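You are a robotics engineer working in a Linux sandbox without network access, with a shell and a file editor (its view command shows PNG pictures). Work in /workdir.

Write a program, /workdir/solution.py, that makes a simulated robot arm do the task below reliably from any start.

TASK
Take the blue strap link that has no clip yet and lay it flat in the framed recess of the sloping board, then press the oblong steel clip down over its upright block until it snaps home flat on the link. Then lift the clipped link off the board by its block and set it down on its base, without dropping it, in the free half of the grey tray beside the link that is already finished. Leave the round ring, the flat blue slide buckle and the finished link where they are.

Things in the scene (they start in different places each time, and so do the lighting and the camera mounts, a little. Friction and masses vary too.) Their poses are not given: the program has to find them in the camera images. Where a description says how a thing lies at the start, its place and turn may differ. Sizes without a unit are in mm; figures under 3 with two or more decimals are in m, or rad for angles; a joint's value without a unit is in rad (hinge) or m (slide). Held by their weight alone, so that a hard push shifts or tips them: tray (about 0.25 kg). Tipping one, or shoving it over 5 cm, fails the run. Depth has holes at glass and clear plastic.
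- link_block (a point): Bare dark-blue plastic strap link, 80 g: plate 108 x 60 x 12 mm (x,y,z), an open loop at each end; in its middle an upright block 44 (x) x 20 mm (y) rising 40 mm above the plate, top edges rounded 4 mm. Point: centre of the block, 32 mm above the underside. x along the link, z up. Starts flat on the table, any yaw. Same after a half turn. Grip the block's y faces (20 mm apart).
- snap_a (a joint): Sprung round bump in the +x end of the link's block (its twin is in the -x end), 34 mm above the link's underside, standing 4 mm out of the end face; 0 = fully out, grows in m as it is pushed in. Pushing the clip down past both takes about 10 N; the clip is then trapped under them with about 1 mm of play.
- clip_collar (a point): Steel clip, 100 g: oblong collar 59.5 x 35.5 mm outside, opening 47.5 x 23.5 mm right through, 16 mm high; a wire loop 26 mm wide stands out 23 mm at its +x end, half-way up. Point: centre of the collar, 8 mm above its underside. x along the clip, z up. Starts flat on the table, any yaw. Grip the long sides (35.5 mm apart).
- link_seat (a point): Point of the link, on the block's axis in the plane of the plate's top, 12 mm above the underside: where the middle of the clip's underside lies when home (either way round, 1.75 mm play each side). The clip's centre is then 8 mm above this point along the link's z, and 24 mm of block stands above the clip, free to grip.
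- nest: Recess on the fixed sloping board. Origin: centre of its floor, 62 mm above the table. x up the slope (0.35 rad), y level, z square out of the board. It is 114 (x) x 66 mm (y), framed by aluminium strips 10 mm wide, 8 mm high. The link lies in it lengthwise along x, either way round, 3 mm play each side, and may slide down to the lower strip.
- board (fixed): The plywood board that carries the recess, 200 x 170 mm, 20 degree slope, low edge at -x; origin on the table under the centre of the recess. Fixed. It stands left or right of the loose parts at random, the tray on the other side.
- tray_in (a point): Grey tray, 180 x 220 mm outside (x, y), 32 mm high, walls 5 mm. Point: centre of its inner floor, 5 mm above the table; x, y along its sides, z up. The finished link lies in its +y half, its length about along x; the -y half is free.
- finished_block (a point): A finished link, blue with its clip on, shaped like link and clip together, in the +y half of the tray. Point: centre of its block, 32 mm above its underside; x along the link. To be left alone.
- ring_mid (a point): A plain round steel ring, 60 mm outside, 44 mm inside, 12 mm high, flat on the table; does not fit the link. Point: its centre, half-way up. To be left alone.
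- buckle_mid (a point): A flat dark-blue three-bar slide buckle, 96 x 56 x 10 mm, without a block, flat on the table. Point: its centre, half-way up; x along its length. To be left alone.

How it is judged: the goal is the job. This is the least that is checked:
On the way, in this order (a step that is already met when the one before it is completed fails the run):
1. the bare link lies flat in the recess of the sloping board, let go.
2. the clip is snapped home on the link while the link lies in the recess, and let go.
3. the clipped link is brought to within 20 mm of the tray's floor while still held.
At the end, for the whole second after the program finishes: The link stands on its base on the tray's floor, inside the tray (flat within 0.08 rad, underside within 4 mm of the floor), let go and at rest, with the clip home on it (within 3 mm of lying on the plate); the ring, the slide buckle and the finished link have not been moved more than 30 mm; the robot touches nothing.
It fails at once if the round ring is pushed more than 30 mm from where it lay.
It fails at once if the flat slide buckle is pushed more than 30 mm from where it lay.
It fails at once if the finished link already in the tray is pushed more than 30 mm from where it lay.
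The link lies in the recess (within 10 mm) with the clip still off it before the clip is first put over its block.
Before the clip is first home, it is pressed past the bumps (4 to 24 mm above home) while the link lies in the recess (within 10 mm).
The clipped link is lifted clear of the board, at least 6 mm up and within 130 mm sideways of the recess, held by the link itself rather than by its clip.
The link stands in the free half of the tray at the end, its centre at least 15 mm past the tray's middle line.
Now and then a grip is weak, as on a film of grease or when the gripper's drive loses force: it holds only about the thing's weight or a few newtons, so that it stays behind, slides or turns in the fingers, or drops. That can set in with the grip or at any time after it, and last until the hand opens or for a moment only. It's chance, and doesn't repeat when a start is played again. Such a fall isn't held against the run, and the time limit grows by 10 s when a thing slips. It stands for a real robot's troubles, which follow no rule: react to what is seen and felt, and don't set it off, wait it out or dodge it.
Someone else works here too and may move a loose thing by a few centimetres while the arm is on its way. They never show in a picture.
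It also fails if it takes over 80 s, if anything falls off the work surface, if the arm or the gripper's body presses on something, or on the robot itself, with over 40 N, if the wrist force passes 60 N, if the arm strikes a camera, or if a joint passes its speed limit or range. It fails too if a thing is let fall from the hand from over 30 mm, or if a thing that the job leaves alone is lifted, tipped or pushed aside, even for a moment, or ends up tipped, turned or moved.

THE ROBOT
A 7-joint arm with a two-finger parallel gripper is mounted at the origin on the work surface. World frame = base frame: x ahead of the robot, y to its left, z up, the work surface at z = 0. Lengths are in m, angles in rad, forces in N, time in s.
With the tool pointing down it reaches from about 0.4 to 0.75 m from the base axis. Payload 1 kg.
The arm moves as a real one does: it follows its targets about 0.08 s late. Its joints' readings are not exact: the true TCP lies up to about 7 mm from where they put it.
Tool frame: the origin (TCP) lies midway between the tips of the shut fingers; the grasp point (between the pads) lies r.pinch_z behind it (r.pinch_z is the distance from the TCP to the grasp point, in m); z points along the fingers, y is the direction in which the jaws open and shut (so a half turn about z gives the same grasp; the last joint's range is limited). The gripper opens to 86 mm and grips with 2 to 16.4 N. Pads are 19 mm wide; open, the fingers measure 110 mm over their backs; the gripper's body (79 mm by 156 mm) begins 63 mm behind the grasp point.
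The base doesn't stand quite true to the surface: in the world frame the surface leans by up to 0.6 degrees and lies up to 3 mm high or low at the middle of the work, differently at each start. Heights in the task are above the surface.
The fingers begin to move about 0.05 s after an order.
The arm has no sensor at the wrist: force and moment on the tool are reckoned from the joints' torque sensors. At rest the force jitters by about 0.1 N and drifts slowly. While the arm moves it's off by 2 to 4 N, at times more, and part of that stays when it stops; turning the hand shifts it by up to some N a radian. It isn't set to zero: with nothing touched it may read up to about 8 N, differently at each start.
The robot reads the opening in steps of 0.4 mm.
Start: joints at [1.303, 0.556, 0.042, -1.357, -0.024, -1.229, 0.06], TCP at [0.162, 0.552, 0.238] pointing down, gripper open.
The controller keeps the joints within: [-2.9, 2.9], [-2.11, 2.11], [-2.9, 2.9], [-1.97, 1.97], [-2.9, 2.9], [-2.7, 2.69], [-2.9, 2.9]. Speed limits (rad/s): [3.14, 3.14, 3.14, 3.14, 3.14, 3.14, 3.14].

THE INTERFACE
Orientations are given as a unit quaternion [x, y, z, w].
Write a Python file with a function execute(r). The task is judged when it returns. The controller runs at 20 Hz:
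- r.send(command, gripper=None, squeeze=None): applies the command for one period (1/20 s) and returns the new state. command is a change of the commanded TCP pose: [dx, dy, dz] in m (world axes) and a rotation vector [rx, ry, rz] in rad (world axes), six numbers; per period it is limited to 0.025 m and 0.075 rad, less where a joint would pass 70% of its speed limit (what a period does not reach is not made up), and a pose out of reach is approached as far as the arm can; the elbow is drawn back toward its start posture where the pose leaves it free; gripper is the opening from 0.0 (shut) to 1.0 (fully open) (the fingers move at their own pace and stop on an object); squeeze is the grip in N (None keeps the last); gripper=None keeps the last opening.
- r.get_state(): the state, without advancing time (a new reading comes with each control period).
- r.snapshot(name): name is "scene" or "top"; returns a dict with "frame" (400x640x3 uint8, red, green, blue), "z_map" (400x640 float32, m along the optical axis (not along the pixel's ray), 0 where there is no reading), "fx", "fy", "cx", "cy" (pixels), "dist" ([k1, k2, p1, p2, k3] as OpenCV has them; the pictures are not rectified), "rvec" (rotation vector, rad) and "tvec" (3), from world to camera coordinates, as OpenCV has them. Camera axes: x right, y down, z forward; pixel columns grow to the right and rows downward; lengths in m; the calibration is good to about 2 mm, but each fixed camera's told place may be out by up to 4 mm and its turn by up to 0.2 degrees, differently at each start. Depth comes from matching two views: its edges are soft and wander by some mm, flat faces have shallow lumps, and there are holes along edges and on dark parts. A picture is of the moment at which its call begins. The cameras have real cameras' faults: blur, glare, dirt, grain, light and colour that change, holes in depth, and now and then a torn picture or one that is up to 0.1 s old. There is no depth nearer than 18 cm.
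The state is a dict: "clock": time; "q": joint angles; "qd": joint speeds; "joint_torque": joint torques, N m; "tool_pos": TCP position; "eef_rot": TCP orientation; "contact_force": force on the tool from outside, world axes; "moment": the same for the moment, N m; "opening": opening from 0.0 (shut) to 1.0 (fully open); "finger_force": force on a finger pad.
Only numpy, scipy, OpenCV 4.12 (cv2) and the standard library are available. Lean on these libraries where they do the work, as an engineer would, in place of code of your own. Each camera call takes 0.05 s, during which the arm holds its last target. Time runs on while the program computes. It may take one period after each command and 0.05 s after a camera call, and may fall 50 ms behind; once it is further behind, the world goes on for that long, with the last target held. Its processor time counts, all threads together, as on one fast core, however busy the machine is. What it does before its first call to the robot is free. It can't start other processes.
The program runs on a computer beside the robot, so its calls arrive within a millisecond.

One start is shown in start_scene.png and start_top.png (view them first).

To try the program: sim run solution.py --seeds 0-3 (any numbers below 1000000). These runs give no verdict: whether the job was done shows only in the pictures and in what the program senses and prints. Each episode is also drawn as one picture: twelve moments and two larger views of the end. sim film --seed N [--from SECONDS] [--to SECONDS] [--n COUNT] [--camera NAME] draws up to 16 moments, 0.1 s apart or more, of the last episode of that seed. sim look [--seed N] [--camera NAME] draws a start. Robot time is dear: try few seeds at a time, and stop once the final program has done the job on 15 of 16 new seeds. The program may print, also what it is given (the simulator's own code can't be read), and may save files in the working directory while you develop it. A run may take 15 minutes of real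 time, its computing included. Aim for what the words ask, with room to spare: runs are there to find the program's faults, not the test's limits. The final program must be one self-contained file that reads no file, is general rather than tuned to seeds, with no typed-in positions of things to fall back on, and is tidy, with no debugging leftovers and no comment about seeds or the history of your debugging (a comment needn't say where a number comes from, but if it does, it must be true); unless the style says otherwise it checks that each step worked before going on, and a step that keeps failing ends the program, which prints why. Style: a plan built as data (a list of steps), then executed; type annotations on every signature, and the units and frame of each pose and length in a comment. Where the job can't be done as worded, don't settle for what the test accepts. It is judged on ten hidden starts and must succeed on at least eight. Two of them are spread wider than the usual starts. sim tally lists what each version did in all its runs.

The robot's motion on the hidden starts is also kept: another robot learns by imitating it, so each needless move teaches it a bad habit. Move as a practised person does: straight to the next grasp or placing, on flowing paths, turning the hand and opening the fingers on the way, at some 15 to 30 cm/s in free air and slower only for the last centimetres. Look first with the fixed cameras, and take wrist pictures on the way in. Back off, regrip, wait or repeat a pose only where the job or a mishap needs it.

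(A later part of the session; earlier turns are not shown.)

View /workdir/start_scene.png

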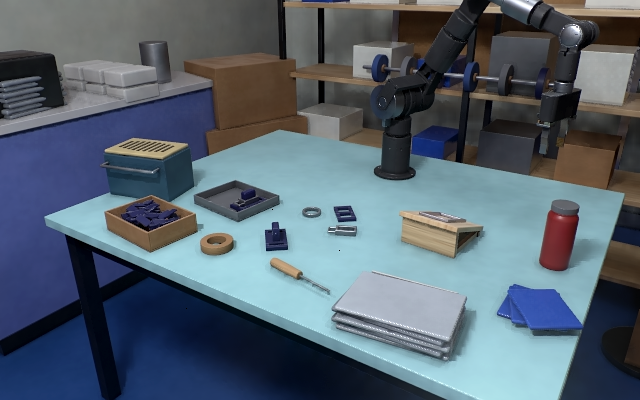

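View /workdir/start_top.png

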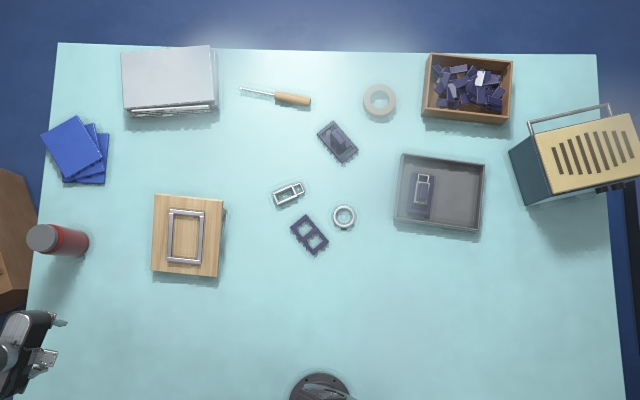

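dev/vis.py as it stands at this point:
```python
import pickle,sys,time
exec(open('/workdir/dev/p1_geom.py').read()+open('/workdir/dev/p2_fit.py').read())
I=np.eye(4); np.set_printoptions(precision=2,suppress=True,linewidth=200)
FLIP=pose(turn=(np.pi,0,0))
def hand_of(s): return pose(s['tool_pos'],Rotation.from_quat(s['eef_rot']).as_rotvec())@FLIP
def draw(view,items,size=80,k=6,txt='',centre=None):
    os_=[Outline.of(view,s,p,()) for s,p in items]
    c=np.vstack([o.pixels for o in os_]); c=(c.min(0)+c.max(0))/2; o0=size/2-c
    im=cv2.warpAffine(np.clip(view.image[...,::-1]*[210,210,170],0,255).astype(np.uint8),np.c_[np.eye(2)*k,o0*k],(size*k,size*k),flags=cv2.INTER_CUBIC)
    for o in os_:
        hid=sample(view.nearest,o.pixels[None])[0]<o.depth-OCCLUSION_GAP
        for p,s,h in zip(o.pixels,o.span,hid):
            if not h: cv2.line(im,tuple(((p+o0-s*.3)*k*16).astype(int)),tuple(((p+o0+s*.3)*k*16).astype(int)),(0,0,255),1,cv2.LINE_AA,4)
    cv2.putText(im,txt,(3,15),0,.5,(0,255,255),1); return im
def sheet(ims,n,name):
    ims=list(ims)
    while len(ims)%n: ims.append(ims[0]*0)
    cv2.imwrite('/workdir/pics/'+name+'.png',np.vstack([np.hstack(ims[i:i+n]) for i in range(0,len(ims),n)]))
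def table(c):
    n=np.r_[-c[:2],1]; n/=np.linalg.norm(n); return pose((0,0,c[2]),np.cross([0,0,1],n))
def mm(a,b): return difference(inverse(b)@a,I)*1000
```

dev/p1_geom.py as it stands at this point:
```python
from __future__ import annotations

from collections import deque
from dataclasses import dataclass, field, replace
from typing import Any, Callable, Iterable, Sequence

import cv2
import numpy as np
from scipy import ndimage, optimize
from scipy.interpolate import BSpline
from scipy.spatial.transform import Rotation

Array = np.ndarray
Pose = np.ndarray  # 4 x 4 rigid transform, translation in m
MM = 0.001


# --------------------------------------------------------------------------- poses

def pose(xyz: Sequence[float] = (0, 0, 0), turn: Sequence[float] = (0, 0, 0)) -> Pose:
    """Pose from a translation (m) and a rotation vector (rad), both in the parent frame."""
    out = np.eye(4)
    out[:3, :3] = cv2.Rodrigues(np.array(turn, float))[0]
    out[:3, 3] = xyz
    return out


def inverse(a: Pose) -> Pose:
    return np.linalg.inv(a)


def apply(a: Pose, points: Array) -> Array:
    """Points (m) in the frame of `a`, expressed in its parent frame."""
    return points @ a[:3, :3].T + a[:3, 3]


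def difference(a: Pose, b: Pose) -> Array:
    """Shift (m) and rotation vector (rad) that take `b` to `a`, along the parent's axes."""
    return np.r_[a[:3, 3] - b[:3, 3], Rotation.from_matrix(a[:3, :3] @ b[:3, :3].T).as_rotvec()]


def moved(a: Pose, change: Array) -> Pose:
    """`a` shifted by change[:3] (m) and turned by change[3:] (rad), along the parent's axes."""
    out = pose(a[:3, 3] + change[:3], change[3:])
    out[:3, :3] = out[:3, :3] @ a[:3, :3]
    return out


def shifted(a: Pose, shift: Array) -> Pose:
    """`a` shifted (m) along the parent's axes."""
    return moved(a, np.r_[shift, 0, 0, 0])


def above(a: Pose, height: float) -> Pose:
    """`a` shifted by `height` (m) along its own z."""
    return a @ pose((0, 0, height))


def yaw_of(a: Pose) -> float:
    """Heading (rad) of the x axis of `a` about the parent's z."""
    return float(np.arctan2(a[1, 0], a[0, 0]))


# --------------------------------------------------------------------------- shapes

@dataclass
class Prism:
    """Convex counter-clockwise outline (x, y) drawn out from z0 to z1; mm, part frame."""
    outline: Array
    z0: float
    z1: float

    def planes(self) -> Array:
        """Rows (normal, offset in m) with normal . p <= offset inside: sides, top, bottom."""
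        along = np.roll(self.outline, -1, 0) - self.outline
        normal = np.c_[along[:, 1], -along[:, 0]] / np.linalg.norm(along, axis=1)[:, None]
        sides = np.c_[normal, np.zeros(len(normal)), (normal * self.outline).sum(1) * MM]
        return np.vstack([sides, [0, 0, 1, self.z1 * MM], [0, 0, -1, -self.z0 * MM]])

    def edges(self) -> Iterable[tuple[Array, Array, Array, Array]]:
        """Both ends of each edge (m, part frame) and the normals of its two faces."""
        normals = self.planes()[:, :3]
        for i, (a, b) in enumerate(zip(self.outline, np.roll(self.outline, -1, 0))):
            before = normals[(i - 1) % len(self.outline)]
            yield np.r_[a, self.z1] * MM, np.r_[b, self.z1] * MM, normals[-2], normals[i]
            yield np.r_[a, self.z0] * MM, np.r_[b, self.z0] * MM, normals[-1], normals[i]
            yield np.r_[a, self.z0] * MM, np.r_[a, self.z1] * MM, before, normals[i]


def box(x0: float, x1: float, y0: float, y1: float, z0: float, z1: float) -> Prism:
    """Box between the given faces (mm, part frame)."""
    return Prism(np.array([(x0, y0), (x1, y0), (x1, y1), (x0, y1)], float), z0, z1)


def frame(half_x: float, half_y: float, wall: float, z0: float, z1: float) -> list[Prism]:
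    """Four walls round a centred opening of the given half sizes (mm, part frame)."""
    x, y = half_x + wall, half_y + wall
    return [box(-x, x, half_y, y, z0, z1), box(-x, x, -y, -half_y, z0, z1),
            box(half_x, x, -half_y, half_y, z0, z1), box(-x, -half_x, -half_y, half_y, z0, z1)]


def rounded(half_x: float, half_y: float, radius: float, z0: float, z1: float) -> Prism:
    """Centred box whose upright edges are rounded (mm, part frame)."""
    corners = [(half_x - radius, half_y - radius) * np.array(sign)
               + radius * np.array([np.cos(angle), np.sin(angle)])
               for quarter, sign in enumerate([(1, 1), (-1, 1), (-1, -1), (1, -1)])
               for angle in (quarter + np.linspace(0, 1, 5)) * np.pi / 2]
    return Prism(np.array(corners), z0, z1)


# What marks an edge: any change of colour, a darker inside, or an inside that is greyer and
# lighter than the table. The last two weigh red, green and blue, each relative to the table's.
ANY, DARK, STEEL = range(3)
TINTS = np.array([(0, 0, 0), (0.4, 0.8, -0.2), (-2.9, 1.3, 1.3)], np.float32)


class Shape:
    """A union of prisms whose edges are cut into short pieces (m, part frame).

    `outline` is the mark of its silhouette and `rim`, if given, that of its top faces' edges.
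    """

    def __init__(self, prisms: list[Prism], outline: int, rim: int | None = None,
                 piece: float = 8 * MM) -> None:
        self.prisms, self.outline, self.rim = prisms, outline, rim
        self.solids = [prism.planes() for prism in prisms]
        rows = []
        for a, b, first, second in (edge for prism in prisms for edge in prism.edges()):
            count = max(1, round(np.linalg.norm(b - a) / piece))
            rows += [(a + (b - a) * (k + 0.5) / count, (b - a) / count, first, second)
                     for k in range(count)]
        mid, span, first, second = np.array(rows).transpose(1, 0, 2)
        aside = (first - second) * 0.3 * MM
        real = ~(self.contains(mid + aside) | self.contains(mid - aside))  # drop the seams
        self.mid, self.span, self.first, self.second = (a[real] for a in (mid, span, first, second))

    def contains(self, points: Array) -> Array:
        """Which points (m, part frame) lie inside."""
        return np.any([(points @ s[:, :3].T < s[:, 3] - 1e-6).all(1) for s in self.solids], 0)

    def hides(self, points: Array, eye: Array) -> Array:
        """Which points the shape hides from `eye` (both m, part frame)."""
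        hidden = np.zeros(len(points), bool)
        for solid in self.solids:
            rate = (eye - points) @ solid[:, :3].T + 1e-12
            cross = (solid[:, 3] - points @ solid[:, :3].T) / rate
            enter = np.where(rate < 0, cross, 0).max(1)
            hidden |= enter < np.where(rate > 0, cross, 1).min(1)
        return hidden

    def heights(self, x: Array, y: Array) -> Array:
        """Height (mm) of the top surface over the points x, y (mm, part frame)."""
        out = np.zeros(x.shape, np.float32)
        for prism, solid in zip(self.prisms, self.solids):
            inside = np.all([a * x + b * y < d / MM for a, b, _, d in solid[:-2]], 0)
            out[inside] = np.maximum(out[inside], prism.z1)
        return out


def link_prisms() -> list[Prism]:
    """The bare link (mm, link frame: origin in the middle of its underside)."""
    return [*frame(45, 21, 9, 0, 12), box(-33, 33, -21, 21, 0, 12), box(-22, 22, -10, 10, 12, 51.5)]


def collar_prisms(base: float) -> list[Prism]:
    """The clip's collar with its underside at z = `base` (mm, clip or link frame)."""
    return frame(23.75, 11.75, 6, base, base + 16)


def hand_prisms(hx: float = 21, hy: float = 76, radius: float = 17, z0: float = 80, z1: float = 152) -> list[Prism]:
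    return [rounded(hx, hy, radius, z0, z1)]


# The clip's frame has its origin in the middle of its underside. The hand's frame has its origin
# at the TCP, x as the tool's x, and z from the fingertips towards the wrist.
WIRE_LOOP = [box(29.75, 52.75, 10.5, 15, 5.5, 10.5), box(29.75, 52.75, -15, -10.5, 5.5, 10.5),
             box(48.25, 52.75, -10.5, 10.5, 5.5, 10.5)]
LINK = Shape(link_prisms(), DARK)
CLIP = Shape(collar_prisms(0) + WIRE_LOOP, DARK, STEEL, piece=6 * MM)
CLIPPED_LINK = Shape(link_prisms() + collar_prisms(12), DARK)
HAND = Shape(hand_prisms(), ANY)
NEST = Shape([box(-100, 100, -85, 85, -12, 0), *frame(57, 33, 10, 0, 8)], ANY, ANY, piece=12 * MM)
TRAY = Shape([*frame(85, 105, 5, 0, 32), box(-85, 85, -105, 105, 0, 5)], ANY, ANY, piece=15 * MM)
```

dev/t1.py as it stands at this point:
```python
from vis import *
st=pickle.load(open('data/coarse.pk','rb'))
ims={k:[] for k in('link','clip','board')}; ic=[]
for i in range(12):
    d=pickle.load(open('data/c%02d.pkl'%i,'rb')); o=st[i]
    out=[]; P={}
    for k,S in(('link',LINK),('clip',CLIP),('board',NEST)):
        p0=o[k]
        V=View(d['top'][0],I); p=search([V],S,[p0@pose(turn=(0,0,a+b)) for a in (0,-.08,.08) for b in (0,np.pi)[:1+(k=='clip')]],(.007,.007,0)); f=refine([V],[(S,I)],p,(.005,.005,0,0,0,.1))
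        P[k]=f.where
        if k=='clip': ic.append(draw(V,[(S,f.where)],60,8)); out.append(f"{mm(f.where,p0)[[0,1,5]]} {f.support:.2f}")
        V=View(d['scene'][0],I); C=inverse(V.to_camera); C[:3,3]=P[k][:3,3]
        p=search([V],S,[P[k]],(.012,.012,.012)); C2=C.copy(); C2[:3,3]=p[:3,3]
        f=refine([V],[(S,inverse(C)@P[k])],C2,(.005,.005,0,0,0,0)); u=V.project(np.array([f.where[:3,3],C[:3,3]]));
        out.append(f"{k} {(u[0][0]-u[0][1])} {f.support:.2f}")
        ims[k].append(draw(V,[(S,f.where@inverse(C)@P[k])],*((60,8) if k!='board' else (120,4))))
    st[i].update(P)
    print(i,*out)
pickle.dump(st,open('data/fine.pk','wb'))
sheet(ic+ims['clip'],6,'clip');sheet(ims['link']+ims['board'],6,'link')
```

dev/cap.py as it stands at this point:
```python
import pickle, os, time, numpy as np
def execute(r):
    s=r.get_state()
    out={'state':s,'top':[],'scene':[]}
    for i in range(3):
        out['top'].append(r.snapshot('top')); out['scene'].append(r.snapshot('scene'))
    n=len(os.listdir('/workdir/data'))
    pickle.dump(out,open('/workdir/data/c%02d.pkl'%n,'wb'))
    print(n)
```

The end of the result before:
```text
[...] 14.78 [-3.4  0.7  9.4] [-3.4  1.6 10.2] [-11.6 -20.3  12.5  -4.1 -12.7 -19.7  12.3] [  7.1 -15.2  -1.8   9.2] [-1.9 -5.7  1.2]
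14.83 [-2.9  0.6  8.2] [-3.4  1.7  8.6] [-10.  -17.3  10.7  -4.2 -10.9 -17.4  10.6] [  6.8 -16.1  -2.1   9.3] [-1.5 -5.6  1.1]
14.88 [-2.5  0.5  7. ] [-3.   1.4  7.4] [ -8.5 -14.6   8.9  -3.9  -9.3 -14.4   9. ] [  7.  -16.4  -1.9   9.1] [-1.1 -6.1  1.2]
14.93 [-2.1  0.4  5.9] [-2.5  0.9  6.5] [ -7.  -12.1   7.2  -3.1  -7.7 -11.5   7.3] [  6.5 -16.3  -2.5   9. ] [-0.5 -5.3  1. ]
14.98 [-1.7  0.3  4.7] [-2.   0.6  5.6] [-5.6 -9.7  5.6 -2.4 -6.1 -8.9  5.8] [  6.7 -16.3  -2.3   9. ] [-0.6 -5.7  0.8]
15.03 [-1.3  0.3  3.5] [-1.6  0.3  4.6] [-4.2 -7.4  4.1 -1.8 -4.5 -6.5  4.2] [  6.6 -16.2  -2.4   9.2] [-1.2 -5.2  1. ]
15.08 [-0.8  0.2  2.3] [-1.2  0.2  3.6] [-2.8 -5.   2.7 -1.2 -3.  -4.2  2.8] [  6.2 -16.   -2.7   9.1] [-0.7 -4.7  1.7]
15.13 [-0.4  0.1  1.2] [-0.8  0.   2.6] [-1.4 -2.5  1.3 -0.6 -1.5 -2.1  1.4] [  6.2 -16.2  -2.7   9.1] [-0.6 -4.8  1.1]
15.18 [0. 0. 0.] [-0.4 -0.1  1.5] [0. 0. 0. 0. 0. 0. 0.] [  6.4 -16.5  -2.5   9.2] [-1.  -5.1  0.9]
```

```bash
cd /workdir; python3 - <<'E'
s=open('dev/p1_geom.py').read()
i=s.index("def hand_prisms"); j=s.index("# The clip's frame")
s=s[:i]+'''def finger_prisms(gap: float) -> list[Prism]:
    """Both fingers with `gap` (mm) between the pads (mm, hand frame)."""
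    inner = gap / 2
    return [box(-9.5, 9.5, *sorted((side * near, side * far)), z0, z1) for side in (-1, 1)
            for near, far, z0, z1 in ((inner, inner + 8, 0, 28), (inner + 2, inner + 14, 28, 85))]


'''+s[j:]
s=s.replace("Shape(hand_prisms(), ANY)","Shape([rounded(22, 76, 16.25, 94, 163)], ANY)  # the gripper's body")
s=s.replace("box(-100, 100, -85, 85, -12, 0)","box(-99.5, 99.5, -84.5, 84.5, -11.5, 0)")
open('dev/p1_geom.py','w').write(s)
E
cat > dev/p3_map.py <<'E'


# --------------------------------------------------------------------------- height map

CELL = 4 * MM
MAP_CORNER = np.array([0.12, -0.66])  # m, seen frame: x and y of cell (0, 0)
MAP_CELLS = (200, 330)
SLOPE = 0.35                          # rad, of the board
BOARD_TO_NEST = pose((0, 0, 62 * MM), (0, -SLOPE, 0))


def cloud(view: View) -> Array:
    """The points (m, seen frame) at which a picture has depth."""
    rows, columns = np.nonzero(view.depth)
    rays = cv2.undistortPoints(np.c_[columns, rows][:, None].astype(np.float32),
                               view.matrix, view.distortion)[:, 0]
    return apply(inverse(view.to_camera), np.c_[rays, np.ones(len(rays))] * view.depth[rows, columns, None])


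def table_under(points: Array) -> Pose:
    """Frame on the work surface under the origin, z square to it (seen frame)."""
    inside = ((points[:, :2] > WORK_AREA.min(0)[:2]) & (points[:, :2] < WORK_AREA.max(0)[:2])).all(1)
    x, y, z = points[inside][::5].T
    terms, plane = np.c_[x, y, np.ones(len(x))], np.zeros(3)
    for band in (20 * MM, 10 * MM, 6 * MM, 6 * MM):
        near = np.abs(terms @ plane - z) < band
        plane = np.linalg.lstsq(terms[near], z[near])[0]
    return pose((0, 0, plane[2]), (plane[1], -plane[0], 0))


def height_map(points: Array, table: Pose) -> Array:
    """Heights (mm) above the table on the map's grid."""
    local = apply(inverse(table), points)
    cells = np.rint((local[:, :2] - MAP_CORNER) / CELL).astype(int)
    inside = ((cells >= 0) & (cells < MAP_CELLS)).all(1)
    index = np.ravel_multi_index(cells[inside].T, MAP_CELLS)
    total, count = (cv2.GaussianBlur(np.bincount(index, values, np.prod(MAP_CELLS)).reshape(MAP_CELLS), (0, 0), 0.5)
                    for values in (local[inside, 2] / MM, np.ones(len(index))))
    return np.clip(total / np.maximum(count, 1e-6), -20, 400).astype(np.float32)


def cell_centres(where: Pose) -> tuple[Array, Array]:
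    """x and y (m) of every cell of the map in the level frame `where` (given in the seen frame)."""
    offsets = np.stack(np.indices(MAP_CELLS), -1) * CELL + MAP_CORNER - where[:2, 3]
    x, y = np.moveaxis(offsets @ pose(turn=(0, 0, yaw_of(where)))[:2, :2], -1, 0)
    return x, y


class Relief:
    """How a thing shows in the height map at each yaw: heights (mm) and the cells that count."""

    def __init__(self, heights: Callable[[Array, Array], Array], counts: Callable[[Array, Array], Array],
                 radius: float, yaws: Array) -> None:
        """The two functions take x, y (mm, thing's frame); `radius` is in mm, `yaws` in rad."""
        self.half = int(radius * MM / CELL)
        size = 2 * self.half + 1
        line = (np.arange(2 * size) - size + 0.5) * CELL / MM / 2
        x, y = np.meshgrid(line, line, indexing="ij")
        self.templates = []
        for yaw in yaws:
            local = x * np.cos(yaw) + y * np.sin(yaw), y * np.cos(yaw) - x * np.sin(yaw)
            soft = cv2.GaussianBlur(heights(*local).astype(np.float32), (0, 0), 1.5)
            self.templates.append((yaw, *(cv2.resize(a, (size, size), interpolation=cv2.INTER_AREA)
                                          for a in (soft, counts(*local).astype(np.float32)))))

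    def best(self, heights: Array, table: Pose, barred: Array, count: int = 1) -> list[tuple[float, Pose]]:
        """The best separate matches: misfit (0 exact, 1 bare table) and pose (seen frame)."""
        squares = heights * heights
        misfit = np.array([1 + (cv2.matchTemplate(squares, mask, cv2.TM_CCORR)
                                - 2 * cv2.matchTemplate(heights, mask * shape, cv2.TM_CCORR))
                           / (mask * shape * shape).sum() for _, shape, mask in self.templates])
        least = misfit.min(0)
        least[barred[self.half:-self.half, self.half:-self.half]] = np.inf
        found = []
        for _ in range(count):
            i, j = np.unravel_index(least.argmin(), least.shape)
            xy = MAP_CORNER + (np.array([i, j]) + self.half) * CELL
            yaw = self.templates[misfit[:, i, j].argmin()][0]
            found.append((float(least[i, j]), table @ pose((*xy, 0), (0, 0, yaw))))
            least[max(i - 8, 0):i + 9, max(j - 8, 0):j + 9] = np.inf
        return found


def within(half_x: float, half_y: float) -> Callable[[Array, Array], Array]:
    """Test for lying in a centred rectangle of the given half sizes (mm)."""
    return lambda x, y: (np.abs(x) < half_x) & (np.abs(y) < half_y)


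HALF_TURN = np.arange(-9, 9) * np.pi / 18
LINK_RELIEF = Relief(LINK.heights, within(62, 38), 74, HALF_TURN)
CLIPPED_RELIEF = Relief(CLIPPED_LINK.heights, within(62, 38), 74, HALF_TURN)
CLIP_RELIEF = Relief(Shape(collar_prisms(0), DARK).heights, within(40, 28), 52, HALF_TURN)
TRAY_RELIEF = Relief(TRAY.heights, lambda x, y: within(100, 120)(x, y) & ~within(75, 95)(x, y),
                     160, np.arange(-15, 15) * np.pi / 30)
BOARD_RELIEF = Relief(lambda x, y: (62 + x * np.tan(SLOPE)) * within(94, 85)(x, y), within(102, 93),
                      140, np.arange(-12, 13) * np.pi / 24)
E
cat > dev/p4_arm.py <<'E'


# --------------------------------------------------------------------------- the arm

PERIOD = 0.05        # s
LAG = 0.072          # s by which the arm follows its targets
FULL_GAP = 86 * MM   # between the pads
SQUEEZE = 16.4       # N
CRUISE = 0.27        # m/s
TURN_RATE = 1.2      # rad/s
TOOL_TO_HAND = pose(turn=(np.pi, 0, 0))


class Setback(Exception):
    """A step did not work; the plan goes on from the step named `resume` (default: the same one)."""

    def __init__(self, why: str, resume: str | None = None) -> None:
        super().__init__(why)
        self.resume = resume


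class Arm:
    """Streams hand poses to the robot. All poses in and out are in the seen frame."""

    def __init__(self, robot: Any) -> None:
        self.robot = robot
        self.state = robot.get_state()
        self.offset = np.zeros(3)  # m: where the cameras see the hand, less where the joints put it
        self.gap_order = FULL_GAP  # m
        self.sent = self.hand      # pose that the orders so far add up to, world frame
        self.trim = np.zeros(6)    # m and rad, world axes: steady error of the robot's controller
        self.aims = deque([(self.clock - PERIOD, self.sent), (self.clock, self.sent)], maxlen=8)
        self.forces = deque([self.state["contact_force"]], maxlen=8)  # N, world axes

    @property
    def clock(self) -> float:
        return self.state["clock"]

    @property
    def gap(self) -> float:
        """Distance between the pads (m)."""
        return self.state["opening"] * FULL_GAP

    @property
    def hand(self) -> Pose:
        turn = Rotation.from_quat(self.state["eef_rot"]).as_rotvec()
        return pose(self.state["tool_pos"] + self.offset, turn) @ TOOL_TO_HAND

    @property
    def aim(self) -> Pose:
        """The pose last asked for."""
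        return shifted(self.aims[-1][1], self.offset)

    def look(self, camera: str) -> dict[str, Any]:
        shot = self.robot.snapshot(camera)
        self.state = self.robot.get_state()
        return shot

    def lag_error(self) -> Array:
        """Where the hand should be by now less where it is (m and rad, world axes)."""
        times = [time for time, _ in self.aims]
        index, share = divmod(np.interp(self.clock - LAG, times, range(len(times))), 1)
        earlier, later = (self.aims[min(int(index) + k, len(times) - 1)][1] for k in (0, 1))
        due = moved(earlier, share * difference(later, earlier))
        return difference(shifted(due, self.offset), self.hand)

    def step(self, aim: Pose, touching: bool = False) -> None:
        """Ask for `aim` for one period, with feedback against the friction in the joints.

        While `touching`, errors along the fingers are left alone, since contact causes them.
        """
        error = np.clip(self.lag_error(), *np.outer((-1, 1), [0.008] * 3 + [0.03] * 3))
        if touching:
            error[:3] -= aim[:3, 2] * (error[:3] @ aim[:3, 2])
        else:
            self.trim = np.clip(self.trim + 0.05 * error, *np.outer((-1, 1), [0.02] * 3 + [0.06] * 3))
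        aim = shifted(aim, -self.offset)
        order = difference(moved(aim, self.trim + 0.4 * error), self.sent)
        order /= max(1, np.linalg.norm(order[:3]) / 0.0249, np.linalg.norm(order[3:]) / 0.0749)
        self.sent = moved(self.sent, order)
        self.state = self.robot.send(order, self.gap_order / FULL_GAP, SQUEEZE)
        self.aims.append((self.clock, aim))
        self.forces.append(self.state["contact_force"])

    def relax(self) -> None:
        """Stop pushing: from now on aim at the height at which the hand is."""
        self.step(above(self.aim, (inverse(self.aim) @ self.hand)[2, 3]), touching=True)

    def close(self) -> None:
        """Shut the fingers until they stop."""
        self.gap_order = 0.0
        gaps = [np.inf, np.inf]
        for count in range(20):
            self.step(self.aim, touching=True)
            gaps.append(self.gap)
            if count > 2 and (gaps[-3] - self.gap < 0.5 * MM or self.state["finger_force"] > 0.85 * SQUEEZE):
                break

    def open(self, gap: float) -> None:
        """Part the fingers to `gap` (m), returning as soon as they are clear of what they held."""
        clear = min(gap - 1 * MM, self.gap + 6 * MM)
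        self.gap_order = gap
        for _ in range(20):
            self.step(self.aim, touching=True)
            if self.gap > clear:
                break


class Path:
    """A timed hand path through `corners` (m, seen frame), with the corners rounded off."""

    def __init__(self, start: Pose, corners: Sequence[Array], goal: Pose, speed: float = 0.0,
                 straight: tuple[float, float] = (0.0, 0.0)) -> None:
        """`speed` (m/s) is that at the start; the hand neither turns nor swerves over the first
        and the last `straight` lengths (m)."""
        knots = [start[:3, 3]]
        for corner in corners:
            if min(np.linalg.norm(corner - knots[-1]), np.linalg.norm(corner - goal[:3, 3])) > 4 * MM:
                knots.append(corner)
        knots.append(goal[:3, 3] + 1e-6)
        legs = np.diff(knots, axis=0)
        lengths = np.linalg.norm(legs, axis=1)
        room = lengths / 2
        if len(legs) > 1:
            room[[0, -1]] = np.maximum(lengths[[0, -1]] - straight, 0.3 * lengths[[0, -1]])
        cuts = legs * (np.minimum(room, 0.07) / lengths)[:, None]
        t = np.linspace(0, 1, 24)[:, None]
        dense = np.vstack([knots[0], *(knot - (1 - t) ** 2 * before + t**2 * after
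                                       for knot, before, after in zip(knots[1:-1], cuts, cuts[1:])), knots[-1]])
        run = np.r_[0, np.cumsum(np.linalg.norm(np.diff(dense, axis=0), axis=1))]
        self.along = np.linspace(0, run[-1], max(16, int(run[-1] / (3 * MM))))  # m
        self.points = np.column_stack([np.interp(self.along, run, axis) for axis in dense.T])
        self.start, self.turn = start, difference(goal, start)[3:]
        first, last = np.minimum(straight, 0.3 * run[-1])
        share = np.clip((self.along - first) / (run[-1] - first - last), 0, 1)
        self.turned = share * share * (3 - 2 * share)

        ds = self.along[1]
        heading = np.gradient(self.points, ds, axis=0)
        bend = ndimage.uniform_filter1d(np.linalg.norm(np.gradient(heading, ds, axis=0), axis=1), 5)
        twist = np.gradient(self.turned, ds) * np.linalg.norm(self.turn)
        limit = np.minimum(np.minimum(CRUISE**2, 0.9 / (np.abs(bend) + 1e-6)), (TURN_RATE / (twist + 1e-6)) ** 2)
        limit[0], limit[-1] = speed**2, 0
        gain, loss = 2 * 0.8 * self.along, 2 * 0.45 * self.along  # accelerations in m/s^2
        limit = np.minimum(gain + np.minimum.accumulate(limit - gain),
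                           np.minimum.accumulate((limit + loss)[::-1])[::-1] - loss)
        self.speeds = np.sqrt(np.maximum(limit, 0))
        self.times = np.r_[0, np.cumsum(2 * ds / (self.speeds[1:] + self.speeds[:-1]))]

    def at(self, time: float) -> Pose:
        point = np.array([np.interp(time, self.times, axis) for axis in self.points.T])
        return moved(self.start, np.r_[point - self.start[:3, 3], self.turn * np.interp(time, self.times, self.turned)])

    def left(self, time: float) -> float:
        """Length (m) still to go."""
        return float(self.along[-1] - np.interp(time, self.times, self.along))

    def velocity(self, time: float) -> Array:
        """m/s, seen frame."""
        return (self.at(time + 0.01) - self.at(time - 0.01))[:3, 3] / 0.02
E
cat > dev/p5_job.py <<'E'


# --------------------------------------------------------------------------- the job

@dataclass
class Part:
    """A loose thing; lengths in m."""
    name: str
    shape: Shape
    relief: Relief
    grasp_step: str = ""       # the step of the plan that picks it up
    width: float = 0.0         # between the faces that are gripped
    grip_height: float = 0.0   # of the fingertips above its underside
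    height: float = 0.0
    where: Pose = field(default_factory=pose)  # seen frame, while it is not held
    grip: Pose = field(default_factory=pose)   # hand frame, while it is held


@dataclass(frozen=True)
class Zone:
    """Part of a guarded descent: it applies down to `floor` (m above the goal)."""
    floor: float
    speed: float  # m/s
    force: float  # N at which the descent stops


ON_SURFACE = (5 * MM, 5 * MM, 0, 0, 0, 0.1)  # prior (m, rad) of a thing that lies on a known plane
HALF = pose(turn=(0, 0, np.pi))
PLATE, BLOCK_TOP, CLIP_TOP = 12 * MM, 52 * MM, 28 * MM  # above the link's underside
FREE_SPOT = pose((0, -52 * MM, 5 * MM))                 # tray frame: middle of the free half's floor
GOOD_SUPPORT = 0.38


def turned(where: Pose, yaws: Iterable[float]) -> list[Pose]:
    """`where` turned about its own z by each of `yaws` (rad)."""
    return [where @ pose(turn=(0, 0, yaw)) for yaw in yaws]


def facing(where: Pose, like: Pose) -> Pose:
    """`where` or its half turn about z, whichever has its x axis nearer that of `like`."""
    return where if where[:3, 0] @ like[:3, 0] >= 0 else where @ HALF


def settle(views: Sequence[View], shape: Shape, starts: Sequence[Pose], reach: float,
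           screens: Sequence[Placed] = ()) -> Fit:
    """Fit a thing that lies in the plane of `starts`, within `reach` (m) of one of them."""
    return refine(views, [(shape, pose())], search(views, shape, starts, (reach, reach, 0), screens),
                  ON_SURFACE, screens)


class Job:
    """What is known of the scene, and the skills that the plan is made of."""

    def __init__(self, robot: Any) -> None:
        self.link = Part("link", LINK, LINK_RELIEF, "grasp the link", 20 * MM, 25 * MM, BLOCK_TOP)
        self.clip = Part("clip", CLIP, CLIP_RELIEF, "grasp the clip", 35.5 * MM, 3.5 * MM, 16 * MM)
        self.clipped = Part("clipped link", CLIPPED_LINK, CLIPPED_RELIEF, "grasp the clipped link",
                            20 * MM, CLIP_TOP + 4 * MM, BLOCK_TOP)
        self.tray = Part("tray", TRAY, TRAY_RELIEF)
        self.held: Part | None = None
        self.table = self.nest = pose()  # seen frame
        self.corrections = {"top": pose(), "scene": pose()}
        self.heights = np.zeros(MAP_CELLS, np.float32)  # mm above the table
        self.arm = Arm(robot)

    # ---- seeing

    def view(self, camera: str, count: int = 1) -> View:
        """A picture, or the median of several."""
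        shots = [self.arm.look(camera) for _ in range(count)]
        shot = dict(shots[0])
        if count > 1:
            depths = np.array([each["z_map"] for each in shots])
            shot["z_map"] = (depths.sum(0) / np.maximum((depths > 0).sum(0), 1)).astype(np.float32)
            shot["frame"] = np.sort([each["frame"] for each in shots], axis=0)[count // 2]
        return View(shot, self.corrections[camera])

    def both_views(self) -> tuple[list[View], list[Placed]]:
        """Pictures of the resting hand from both cameras, and the hand as they show it."""
        before = self.arm.hand
        scene = self.view("scene")
        between = self.arm.hand
        views = [scene, self.view("top")]
        hand = moved(before, difference(between, before) / 2)
        fit = refine(views, [(HAND, pose())], search(views, HAND, [hand], (15 * MM,) * 3), (5 * MM,) * 3 + (0,) * 3)
        if fit.support > GOOD_SUPPORT:
            self.arm.offset = self.arm.offset + (fit.where - hand)[:3, 3]
            hand = fit.where
        return views, self.screens(hand)

    def screens(self, hand: Pose) -> list[Placed]:
        """The hand at `hand` (seen frame), as shapes that hide things."""
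        return [(HAND, hand), (fingers(round(self.arm.gap / (2 * MM)) * 2), hand)]

    def find(self, part: Part, top: View, barred: Array, candidates: int) -> None:
        """Locate a part on the table: roughly in the height map, then by its edges."""
        yaws = np.add.outer((0, np.pi) if part is self.clip else (0,), (0, -0.09, 0.09)).ravel()
        fits = [(settle([top], part.shape, turned(rough, yaws), 9 * MM), misfit)
                for misfit, rough in part.relief.best(self.heights, self.table, barred, candidates)]
        fit, misfit = max(fits, key=lambda each: each[0].support - each[1])
        if misfit > 0.65:
            raise Setback(f"cannot find the {part.name}")
        part.where = fit.where

    def survey(self) -> None:
        """Find everything from above, then line the scene camera up with the top one."""
        top = self.view("top", 3)
        points = cloud(top)
        self.table = table_under(points)
        self.heights = height_map(points, self.table)
        x, y = cell_centres(pose())
        barred = np.abs(np.hypot(x, y) - 0.575) > 0.27  # out of reach
        misfit, board = BOARD_RELIEF.best(self.heights, self.table, barred)[0]
        if misfit > 0.2:
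            raise Setback("cannot find the board")
        starts = [start @ BOARD_TO_NEST for start in turned(board, np.arange(-3, 4) * 0.035)]
        self.nest = search([top], NEST, starts, (14 * MM, 14 * MM, 0))
        board = refine([top], [(NEST, BOARD_TO_NEST)], self.nest @ inverse(BOARD_TO_NEST), ON_SURFACE).where
        self.nest = board @ BOARD_TO_NEST
        barred |= within(0.1, 0.09)(*cell_centres(board))
        self.find(self.tray, top, barred, 1)
        x, y = cell_centres(self.tray.where)
        inside = within(0.08, 0.1)(x, y)
        if self.heights[inside & (y < 0)].mean() > self.heights[inside & (y > 0)].mean():
            self.tray.where = self.tray.where @ HALF  # the finished link marks the +y half
        barred |= within(0.1, 0.12)(x, y)
        self.find(self.link, top, barred, 1)
        self.find(self.clip, top, barred | within(0.06, 0.04)(*cell_centres(self.link.where)), 3)

        self.corrections["scene"] = pose()
        scene = self.view("scene", 3)
        centre = inverse(scene.to_camera)
        centre[:3, 3] = self.link.where[:3, 3]
        things = [(LINK, self.link.where), (CLIP, self.clip.where), (NEST, self.nest)]
        placed = [(shape, inverse(centre) @ at) for shape, at in things]
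        shifts = [(search([scene], shape, [at], (13 * MM,) * 3) - at)[:3, 3] for shape, at in things]
        across = np.median(np.array(shifts) @ centre[:3, :2], axis=0)
        fit = refine([scene], placed, centre @ pose((*across, 0)), (5 * MM,) * 3 + (0.004,) * 3)
        if fit.support < GOOD_SUPPORT:
            raise Setback("the two cameras do not agree")
        self.corrections["scene"] = fit.where @ inverse(centre)

    def follow(self, part: Part, views: Sequence[View], screens: Sequence[Placed]) -> bool:
        """Check whether someone has moved a part; if so, note its new place."""
        stay = refine(views, [(part.shape, pose())], part.where, (1.5 * MM, 1.5 * MM, 0, 0, 0, 0.02), screens)
        best = settle(views, part.shape, turned(part.where, np.arange(-5, 6) * 0.1), 55 * MM, screens)
        if best.support < max(GOOD_SUPPORT, stay.support + 0.08):
            return False
        part.where = best.where
        return True

    def seat_link(self, views: Sequence[View], screens: Sequence[Placed]) -> None:
        """Measure where in the recess the link has come to lie."""
        start = search(views, LINK, [self.nest], (6 * MM, 6 * MM, 0), screens)
        self.link.where = refine(views, [(LINK, pose())], start, (3 * MM, 3 * MM, 0, 0, 0, 0.02), screens).where

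    def see_held(self) -> None:
        """Measure where the hand is and how the held part sits in it."""
        views, screens = self.both_views()
        part, hand = self.held, screens[0][1]
        pads = above(hand, 11.5 * MM)
        placed = [(part.shape, inverse(pads) @ hand @ part.grip)]
        fit = refine(views, placed, pads, (2 * MM, 1 * MM, 1.5 * MM, 0, 0.01, 0.005), screens)
        swung = [pads @ pose(turn=(0, pitch, 0)) @ placed[0][1] for pitch in np.arange(-5, 6) * 0.08]
        start = search(views, part.shape, swung, (9 * MM, 1.5 * MM, 12 * MM), screens) @ inverse(placed[0][1])
        slipped = refine(views, placed, start, (4 * MM, 1 * MM, 4 * MM, 0, 0.08, 0.005), screens)
        if slipped.support > fit.support + 0.08:
            fit = slipped
        part.grip = inverse(hand) @ fit.where @ placed[0][1]

    # ---- moving

    def check_hold(self) -> None:
        part = self.held
        if part is not None and self.arm.gap < part.width - 4 * MM:
            self.held = None
            raise Setback(f"the {part.name} slipped out of the fingers", part.grasp_step)

    def route(self, start: Array, end: Array) -> list[Array]:
        """Corners (m, seen frame) of the lowest taut line from `start` to `end` that clears everything."""
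        radius, hang = (65 * MM, -self.held.grip[2, 3]) if self.held else (45 * MM, 0.0)
        size = 2 * round(radius / CELL) + 1
        tall = cv2.dilate(cv2.medianBlur(self.heights, 3), cv2.getStructuringElement(cv2.MORPH_ELLIPSE, (size, size)))
        line = np.linspace(start, end, 25)
        ground = ndimage.map_coordinates(tall, ((line[:, :2] - MAP_CORNER) / CELL).T, order=0) * MM
        ground[ground > 0.13] = 0.13  # nothing within reach is taller: this is the arm itself
        line[:, 2] = np.maximum(line[:, 2], ground + hang + 22 * MM)
        corners = [0]
        while corners[-1] < len(line) - 1:
            rise = (line[corners[-1] + 1:, 2] - line[corners[-1], 2]) / np.arange(1, len(line) - corners[-1])
            corners.append(len(line) - 1 - int((rise[::-1] > rise.max() - 4e-4).argmax()))
        return list(line[corners])

    def travel(self, goal: Pose, rise: float, drop: float, straight: float,
               watch: Callable[[str], Pose | None] | None = None,
               looks: Sequence[tuple[float, str]] = ()) -> None:
        """Leave along the fingers by `rise`, fly over, and come down on `goal` by `drop` (m).

        The last `straight` (m) of the way is straight. `looks` lists distances still to go (m)
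        at which `watch` is called with a camera's name; it returns a new goal if there is one.
        """
        arm, looks = self.arm, list(looks)
        corners = self.route(above(arm.aim, rise)[:3, 3], above(goal, drop)[:3, 3])
        path, time = Path(arm.aim, corners, goal, 0, (rise / 2, straight)), 0.0
        while time < path.times[-1]:
            time += PERIOD
            due = bool(looks) and path.left(time) < looks[0][0]
            arm.step(path.at(time + due * PERIOD / 2))  # a picture holds the target for a period
            self.check_hold()
            if np.linalg.norm(arm.forces[-1] - arm.forces[0]) > 12:
                arm.relax()
                raise Setback("the hand ran into something")
            if due:
                changed = watch(looks.pop(0)[1])
                time += PERIOD / 2
                if changed is None:
                    time += PERIOD / 2
                    continue
                velocity, goal = path.velocity(time), changed
                ahead = arm.aim[:3, 3] + velocity * 0.12
                height = np.clip((ahead - goal[:3, 3]) @ goal[:3, 2], straight + 10 * MM, drop)
                corners = self.route(ahead, above(goal, height)[:3, 3]) if path.left(time) > 0.15 else [
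                    ahead, above(goal, height)[:3, 3]]
                path, time = Path(arm.aim, corners, goal, np.linalg.norm(velocity), (0, straight)), 0.0

    def glide(self, goal: Pose) -> None:
        """Move the hand straight to `goal`."""
        path = Path(self.arm.aim, [], goal)
        for time in np.arange(PERIOD, path.times[-1] + PERIOD, PERIOD):
            self.arm.step(path.at(time))
            self.check_hold()

    def descend(self, goal: Pose, gate: float, zones: Sequence[Zone]) -> float:
        """Go down the z axis of `goal` until a zone's force is felt; return the height (m) there.

        The hand does not pass the height `gate` (m) before it is on that axis.
        """
        arm, axis = self.arm, goal[:3, 2]
        height = (inverse(goal) @ arm.aim)[2, 3]
        aside = difference(arm.aim, above(goal, height))
        blend = max(0.2, np.linalg.norm(aside[:3]) / 0.03, np.linalg.norm(aside[3:]) / 0.3)  # s
        rest, lined_up, speed, start = np.mean(arm.forces, 0), False, 0.0, arm.clock
        while True:
            local = inverse(goal) @ arm.hand
            now = local[2, 3]
            zone = next((zone for zone in zones if now > zone.floor), None)
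            push = (np.mean(list(arm.forces)[-2:], 0) - rest) @ axis
            if zone is None or push > zone.force or height < now - 12 * MM:
                arm.relax()
                return now
            share = min(1.0, (arm.clock - start + PERIOD) / blend)
            if not lined_up:
                rest = np.mean(arm.forces, 0)
                lined_up = height < gate + 3 * MM and share == 1 and (
                    np.hypot(*local[:2, 3]) < 0.9 * MM or arm.clock - start > blend + 1.5)
            speed = min(zone.speed, speed + 0.3 * PERIOD, np.inf if lined_up else max(height - gate, 0) / 0.1)
            height -= speed * PERIOD
            arm.step(moved(above(goal, height), aside * (1 - share * share * (3 - 2 * share))), touching=lined_up)
            self.check_hold()

    def hand_for(self, target: Pose) -> Pose:
        """Hand pose that puts the held part at `target`, either way round."""
        return facing(target, target @ self.held.grip) @ inverse(self.held.grip)

    # ---- skills

    def take(self, part: Part) -> None:
        """Close the fingers on a part and note how it sits between them."""
        self.arm.close()
        if abs(self.arm.gap - part.width) > 3 * MM:
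            raise Setback(f"the fingers closed to {self.arm.gap / MM:.0f} mm on the {part.name}")
        seen = inverse(self.arm.hand) @ part.where
        part.grip = pose((seen[0, 3], 0, seen[2, 3])) @ facing(pose(), seen)
        self.held = part

    def grasp(self, part: Part, onward: Pose) -> None:
        """Fly to a part and grip it the way round that leaves least turning towards `onward`."""
        arm = self.arm
        bearing = np.arctan2(part.where[1, 3], part.where[0, 3])
        way = min(turned(part.where, (0, np.pi)), key=lambda at: (
            abs(yaw_of(at) - yaw_of(arm.aim)) + abs(yaw_of(at) - yaw_of(onward))
            + 10 * (abs(yaw_of(at) - bearing) > 2.3)))

        def goal() -> Pose:
            return above(facing(part.where, way), part.grip_height)

        def watch(camera: str) -> Pose | None:
            screens = self.screens(arm.hand)
            return goal() if self.follow(part, [self.view(camera)], screens) else None

        arm.gap_order = 60 * MM
        clear = part.height - part.grip_height + 5 * MM
        self.travel(goal(), 0 if arm.aim[2, 3] > 0.18 else 50 * MM, clear + 55 * MM, clear, watch,
                    [(0.26, "top"), (0.16, "scene"), (clear + 45 * MM, "scene")])
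        views, screens = self.both_views()
        self.follow(part, views, screens)
        miss = (inverse(goal()) @ arm.hand)[:3, 3]
        if np.abs(miss[:2]).max() > 13 * MM:
            raise Setback(f"the {part.name} is not between the fingers")
        if part is self.clip:
            self.seat_link(views, screens)
        self.take(part)

    def grasp_link(self) -> None:
        self.grasp(self.link, self.nest)

    def lay_link(self) -> None:
        self.travel(above(self.hand_for(self.nest), 20 * MM), 35 * MM, 30 * MM, 5 * MM)
        self.see_held()
        height = self.descend(self.hand_for(self.nest), 11 * MM, [Zone(5 * MM, 0.04, 4), Zone(-6 * MM, 0.018, 4)])
        print("link stop", height / MM)
        self.see_held()
        print("link in nest", difference(inverse(self.nest) @ facing(self.arm.hand @ self.link.grip, self.nest), pose()) / MM)
        self.held = None
        self.arm.open(60 * MM)
        x, y = cell_centres(self.nest)
        self.heights[within(0.03, 0.015)(x + 0.015, y)] = 120

    def grasp_clip(self) -> None:
        self.grasp(self.clip, self.nest)

    def press_clip(self) -> None:
        seat = above(self.link.where, PLATE)
        entry = BLOCK_TOP - PLATE
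        self.travel(above(self.hand_for(seat), entry + 11 * MM), 35 * MM, 25 * MM, 5 * MM)
        self.see_held()
        height = self.descend(self.hand_for(seat), entry + 3 * MM, [
            Zone(entry - 9 * MM, 0.03, 4.5), Zone(6 * MM, 0.035, 30), Zone(3.5 * MM, 0.018, 30), Zone(-7 * MM, 0.015, 11)])
        print("clip stop", height / MM)
        if height > 8 * MM:
            self.glide(above(self.hand_for(seat), entry + 11 * MM))
            raise Setback("the clip caught on the block")
        self.held = None
        self.arm.open(48 * MM)

    def grasp_clipped(self) -> None:
        self.clipped.where = self.link.where
        self.glide(above(facing(self.link.where, self.nest), self.clipped.grip_height))
        self.take(self.clipped)

    def set_down(self) -> None:
        def goal() -> Pose:
            return self.hand_for(facing(self.tray.where @ FREE_SPOT, self.nest))

        def watch(camera: str) -> Pose | None:
            screens = self.screens(self.arm.hand)
            return above(goal(), 14 * MM) if self.follow(self.tray, [self.view(camera)], screens) else None

        self.travel(above(goal(), 14 * MM), 40 * MM, 55 * MM, 25 * MM, watch, [(0.25, "top"), (0.12, "scene")])
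        height = self.descend(goal(), 14 * MM, [Zone(-15 * MM, 0.022, 4)])
        print("tray stop", height / MM)
        self.held = None
        self.arm.open(40 * MM)

    def withdraw(self) -> None:
        self.glide(above(self.arm.aim, 60 * MM))


@dataclass(frozen=True)
class Step:
    name: str
    action: Callable[[Job], None]
    tries: int = 4


PLAN = [
    Step("survey the table", Job.survey),
    Step("grasp the link", Job.grasp_link),
    Step("lay the link in the recess", Job.lay_link),
    Step("grasp the clip", Job.grasp_clip),
    Step("press the clip home", Job.press_clip, 2),
    Step("grasp the clipped link", Job.grasp_clipped, 1),
    Step("set it down in the tray", Job.set_down, 1),
    Step("withdraw", Job.withdraw),
]


def execute(r: Any) -> None:
    """Carry out the plan, going back to the step that a setback names."""
    job = Job(r)
    names = [step.name for step in PLAN]
    failures = dict.fromkeys(names, 0)
    index = 0
    while index < len(PLAN):
        step = PLAN[index]
        try:
            step.action(job)
            print(f"{job.arm.clock:5.1f} s  done: {step.name}")
            index += 1
        except Setback as setback:
            print(f"{job.arm.clock:5.1f} s  could not {step.name}: {setback}")
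            failures[step.name] += 1
            if failures[step.name] >= step.tries:
                print(f"Giving up: '{step.name}' failed {step.tries} times, last because {setback}.")
                return
            index = names.index(setback.resume or step.name)
E
cat >> dev/p1_geom.py <<'E'


@cache
def fingers(gap: int) -> Shape:
    """The fingers with `gap` (mm) between the pads (hand frame)."""
    return Shape(finger_prisms(gap), ANY, piece=1.0)
E
sed -i 's/^from dataclasses import dataclass, field, replace/from dataclasses import dataclass, field\nfrom functools import cache/; s/^from scipy import ndimage, optimize/from scipy import ndimage/; /^from scipy.interpolate/d' dev/p1_geom.py
cat > dev/rec.py <<'E'

# ---- development recorder
import pickle as _pk, time as _tm, os as _os
_L=dict(log=[],shots=[],fits=[],ev=[])
class _Rec:
    def __init__(s,r): s.r=r
    def get_state(s): return s.r.get_state()
    def send(s,*a):
        st=s.r.send(*a); j=_L.get('job')
        _L['log'].append(dict(st,order=a[0],g=a[1],aim=j.arm.aims[-1][1],off=j.arm.offset.copy())); return st
    def snapshot(s,n):
        st=s.r.get_state(); sh=s.r.snapshot(n); _L['shots'].append(dict(cam=n,state=st,shot=sh)); return sh
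_vi=View.__init__
def _v(s,shot,c): _vi(s,shot,c); s.id=len(_L['shots'])-1; s.corr=c
View.__init__=_v
_rf=refine
def refine(views,placed,start,prior,screens=(),expected=None):
    f=_rf(views,placed,start,prior,screens,expected); j=_L['job']
    nm={id(v):k for k,v in globals().items() if isinstance(v,Shape)}
    _L['fits'].append(dict(t=j.arm.clock,views=[(v.id,v.corr) for v in views],placed=[(nm[id(s)],p) for s,p in placed],start=start,prior=prior,where=f.where,support=f.support,by=__import__('sys')._getframe(1).f_code.co_name,hand=screens[0][1] if screens else None,gap=j.arm.gap,off=j.arm.offset.copy()))
    return f
_ji=Job.__init__
def _j(s,r): _L['job']=s; _ji(s,r)
Job.__init__=_j
_ex=execute
def execute(r):
    np.set_printoptions(precision=1,suppress=True)
    try: _ex(_Rec(r))
    finally:
        j=_L.pop('job'); _L.update(nest=j.nest,table=j.table,tray=j.tray.where)
        n='%d_%d'%(j.nest[0,3]*100,j.nest[1,3]*100); n+='_%d'%(_tm.time()%100000); print('log',n)
        _pk.dump(_L,open('/workdir/data/r_%s.pkl'%n,'wb'))
E
cat > dev/build.sh <<'E'
cd /workdir; cat dev/p0_head.py dev/p1_geom.py dev/p2_fit.py dev/p3_map.py dev/p4_arm.py dev/p5_job.py > solution.py; cat solution.py dev/rec.py > dev/run.py
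E
touch dev/p0_head.py; sh dev/build.sh
cat > dev/t5.py <<'E'
import sys,pickle,time; sys.path.insert(0,'/workdir')
from solution import *
import solution as S
np.set_printoptions(precision=1,suppress=True,linewidth=200)
class Fake:
    def __init__(s,d): s.d=d; s.n={'top':0,'scene':0}
    def get_state(s): return s.d['state']
    def snapshot(s,c): s.n[c]+=1; return s.d[c][(s.n[c]-1)%len(s.d[c])]
st=pickle.load(open('data/fine.pk','rb')); rng=np.random.default_rng(0)
for i in range(12):
    j=Job(Fake(pickle.load(open('data/c%02d.pkl'%i,'rb')))); t=time.process_time(); j.survey(); t=time.process_time()-t
    print(i,*[difference(a,b)[[0,1,5]]*1000 for a,b in((j.link.where,st[i]['link']),(j.clip.where,st[i]['clip']),(j.nest,st[i]['board']),(j.tray.where,st[i]['tray']))],'%.2f'%t)
    for p in(j.link,j.clip,j.tray):
        true=p.where; o=[]
        for cam in('scene','top'):
            V=j.view(cam); e=[]
            for k in range(6):
                a=rng.uniform(0,7); p.where=true@pose(np.r_[np.cos(a),np.sin(a),0]*rng.uniform(.01,.045)*(k>0),(0,0,rng.uniform(-.4,.4)*(k>0))); t=time.process_time(); m=j.follow(p,[V],()); t=time.process_time()-t
                e.append(np.linalg.norm((p.where-true)[:3,3])*1000)
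            o.append(f"{cam} {np.array(e)} {t:.2f}")
        p.where=true; print('    ',p.name,*o)
E
OMP_NUM_THREADS=1 python3 dev/t5.py
```

```text
0 [-0.  -0.   1.1] [-0.1 -0.   1.9] [ 0.1  0.4 -0.6] [-2.2  2.9 -0.9] 0.84
     link scene [0.  0.7 0.9 0.8 1.  0.9] 0.05 top [ 0.  33.5 23.4 34.  23.6 28.4] 0.06
     clip scene [0.  2.1 2.1 1.9 2.4 1.9] 0.06 top [0.  0.  0.1 0.  0.1 0.1] 0.06
     tray scene [0.  1.3 1.4 1.3 1.3 1.3] 0.06 top [0.  0.3 0.  0.1 0.  0. ] 0.07
1 [ 0.  -0.   0.6] [-0.  -0.   1.8] [ 0.9 -0.6  0.5] [-4.3 -2.9  4.5] 0.80
     link scene [0.  2.6 3.8 3.2 3.1 3.4] 0.05 top [0.  0.  0.  0.1 0.1 0. ] 0.05
     clip scene [0.  3.1 3.2 3.1 2.9 3. ] 0.06 top [0.  0.1 0.1 0.  0.  0.1] 0.06
     tray scene [0.  0.9 1.  1.  1.  0.9] 0.07 top [0.  4.2 0.6 0.5 4.2 0.9] 0.10
2 [   -0.1    -0.  -3140. ] [-0.  0.  3.] [ 0.4  0.3 -2.2] [ -1.4   5.4 -18.3] 0.81
     link scene [0.  0.4 0.4 0.5 0.9 0.3] 0.04 top [0.  0.  0.  0.  0.  0.1] 0.04
     clip scene [0.  1.6 1.3 1.1 1.2 1.4] 0.06 top [0.  0.1 0.1 0.1 0.1 0.1] 0.06
     tray scene [0.  4.4 4.  3.9 4.4 4.2] 0.05 top [0.  0.7 0.5 0.4 3.2 3.5] 0.07
3 [   -0.    -0. -3140.] [-0.  -0.1 -2.2] [ 0.3 -0.4  3.5] [ 2.  -7.6  6.9] 0.79
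     link scene [0.  1.2 1.3 1.4 1.1 1.2] 0.05 top [0. 0. 0. 0. 0. 0.] 0.05
     clip scene [0.  0.6 0.4 0.7 0.5 0.8] 0.06 top [0.  0.1 0.2 0.1 0.1 0.1] 0.06
     tray scene [0.  7.5 7.5 7.5 7.6 7.6] 0.08 top [0.  0.2 0.1 0.3 0.1 0.2] 0.10
4 [-0.   0.  -0.5] [-0.  -0.   0.7] [ 0.1 -0.7 -0.7] [ -1.6  -2.4 -15.5] 0.85
     link scene [0.  1.4 1.4 1.3 1.6 1.3] 0.04 top [0. 0. 0. 0. 0. 0.] 0.05
     clip scene [0.  1.5 1.5 1.4 1.3 1.2] 0.05 top [0. 0. 0. 0. 0. 0.] 0.05
     tray scene [0.  2.3 2.3 2.3 2.3 2.3] 0.06 top [0.  1.1 1.2 1.3 1.1 1. ] 0.06
5 [0.  0.  0.3] [-0.1 -0.   0.6] [ 0.7  0.6 -0.6] [-3.1  3.2  5.8] 0.79
     link scene [0.  2.8 2.6 3.1 2.7 2.6] 0.05 top [0.  0.  0.1 0.  0.1 0.1] 0.05
     clip scene [0.  0.6 0.7 1.  0.6 0.5] 0.06 top [0. 0. 0. 0. 0. 0.] 0.06
     tray scene [0.  2.8 2.6 2.6 2.8 2.6] 0.06 top [0.  0.2 0.2 0.3 0.3 0.4] 0.07
6 [  -0.     0.  3140.4] [ 0.  -0.   0.8] [ 0.5  0.4 -2.5] [  5.5   3.4 -33. ] 0.76
     link scene [0.  2.2 3.3 2.4 1.7 2.3] 0.05 top [0. 0. 0. 0. 0. 0.] 0.05
     clip scene [0.  0.7 0.9 1.3 1.  0.7] 0.05 top [0.  0.  0.  0.1 0.  0. ] 0.07
     tray scene [0.  7.7 7.4 7.5 7.6 7.5] 0.06 top [ 0.  32.6  8.3 39.7 37.  14.8] 0.07
7 [-0.1 -0.  -3.6] [ 0.  -0.1 -4.8] [ 0.9  0.9 -2.7] [-2.7  1.8  1.2] 0.72
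     link scene [0.  1.4 1.6 1.6 1.7 1.8] 0.04 top [0.  0.2 0.2 0.2 0.2 0.1] 0.05
     clip scene [0.  1.2 1.2 1.2 0.8 1. ] 0.05 top [0.  0.1 0.1 0.1 0.1 0.1] 0.06
     tray scene [0.  2.4 2.4 2.6 2.7 2.9] 0.06 top [0.  0.  0.  0.1 0.  0. ] 0.08
8 [ 0.   0.1 -4.8] [ 0.  -0.1 -6.2] [ 0.2 -0.5 -0.5] [-2.4 -7.6 -3.7] 0.75
     link scene [0.  2.5 3.  3.4 3.5 2.9] 0.04 top [0.  0.1 0.  0.1 0.1 0.1] 0.05
     clip scene [0.  0.9 0.7 0.8 1.  0.9] 0.05 top [0.  0.  0.  0.  0.  0.1] 0.05
     tray scene [0.  4.1 4.1 4.1 1.9 4.1] 0.07 top [ 0.   4.8  4.8  4.6 38.8  1.4] 0.06
9 [-0.  -0.  -2.8] [-0.   0.   0.4] [ 0.3 -0.6  3.9] [-2.6 -2.2 14.1] 0.72
     link scene [0.  0.2 0.7 0.6 0.9 0.9] 0.04 top [0. 0. 0. 0. 0. 0.] 0.04
     clip scene [0.  0.8 0.7 0.7 0.8 0.4] 0.05 top [0.  0.  0.1 0.1 0.  0.1] 0.05
     tray scene [0.  0.5 0.5 0.5 0.7 0.6] 0.06 top [3.  0.7 3.4 3.4 3.4 3.4] 0.07
10 [  -0.1   -0.  3141. ] [ 0.   0.  -1.3] [0.6 0.9 1.7] [  0.3   3.9 -37.3] 0.74
     link scene [0.  1.6 2.2 1.5 1.2 1.5] 0.05 top [0. 0. 0. 0. 0. 0.] 0.05
     clip scene [0.  0.3 0.6 0.  0.1 0.3] 0.06 top [0.  0.1 0.  0.  0.1 0. ] 0.06
     tray scene [0.  3.9 3.9 4.1 4.  4. ] 0.06 top [0.  2.  1.9 1.9 4.4 0.6] 0.07
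11 [-0.3 -0.1 -1.1] [-0.   0.  -0.1] [ 0.5  0.7 -1.7] [ -0.6   1.6 -31.2] 0.81
     link scene [0.  1.8 2.7 2.1 2.2 1.8] 0.05 top [0.  0.3 0.2 0.3 0.4 0.3] 0.06
     clip scene [0.  1.  1.4 1.5 1.5 1.4] 0.06 top [0.  0.1 0.1 0.1 0.1 0.2] 0.06
     tray scene [0.  3.6 3.3 3.5 3.5 3.3] 0.06 top [ 0.  17.2 30.4 32.9 11.  12.8] 0.07
```

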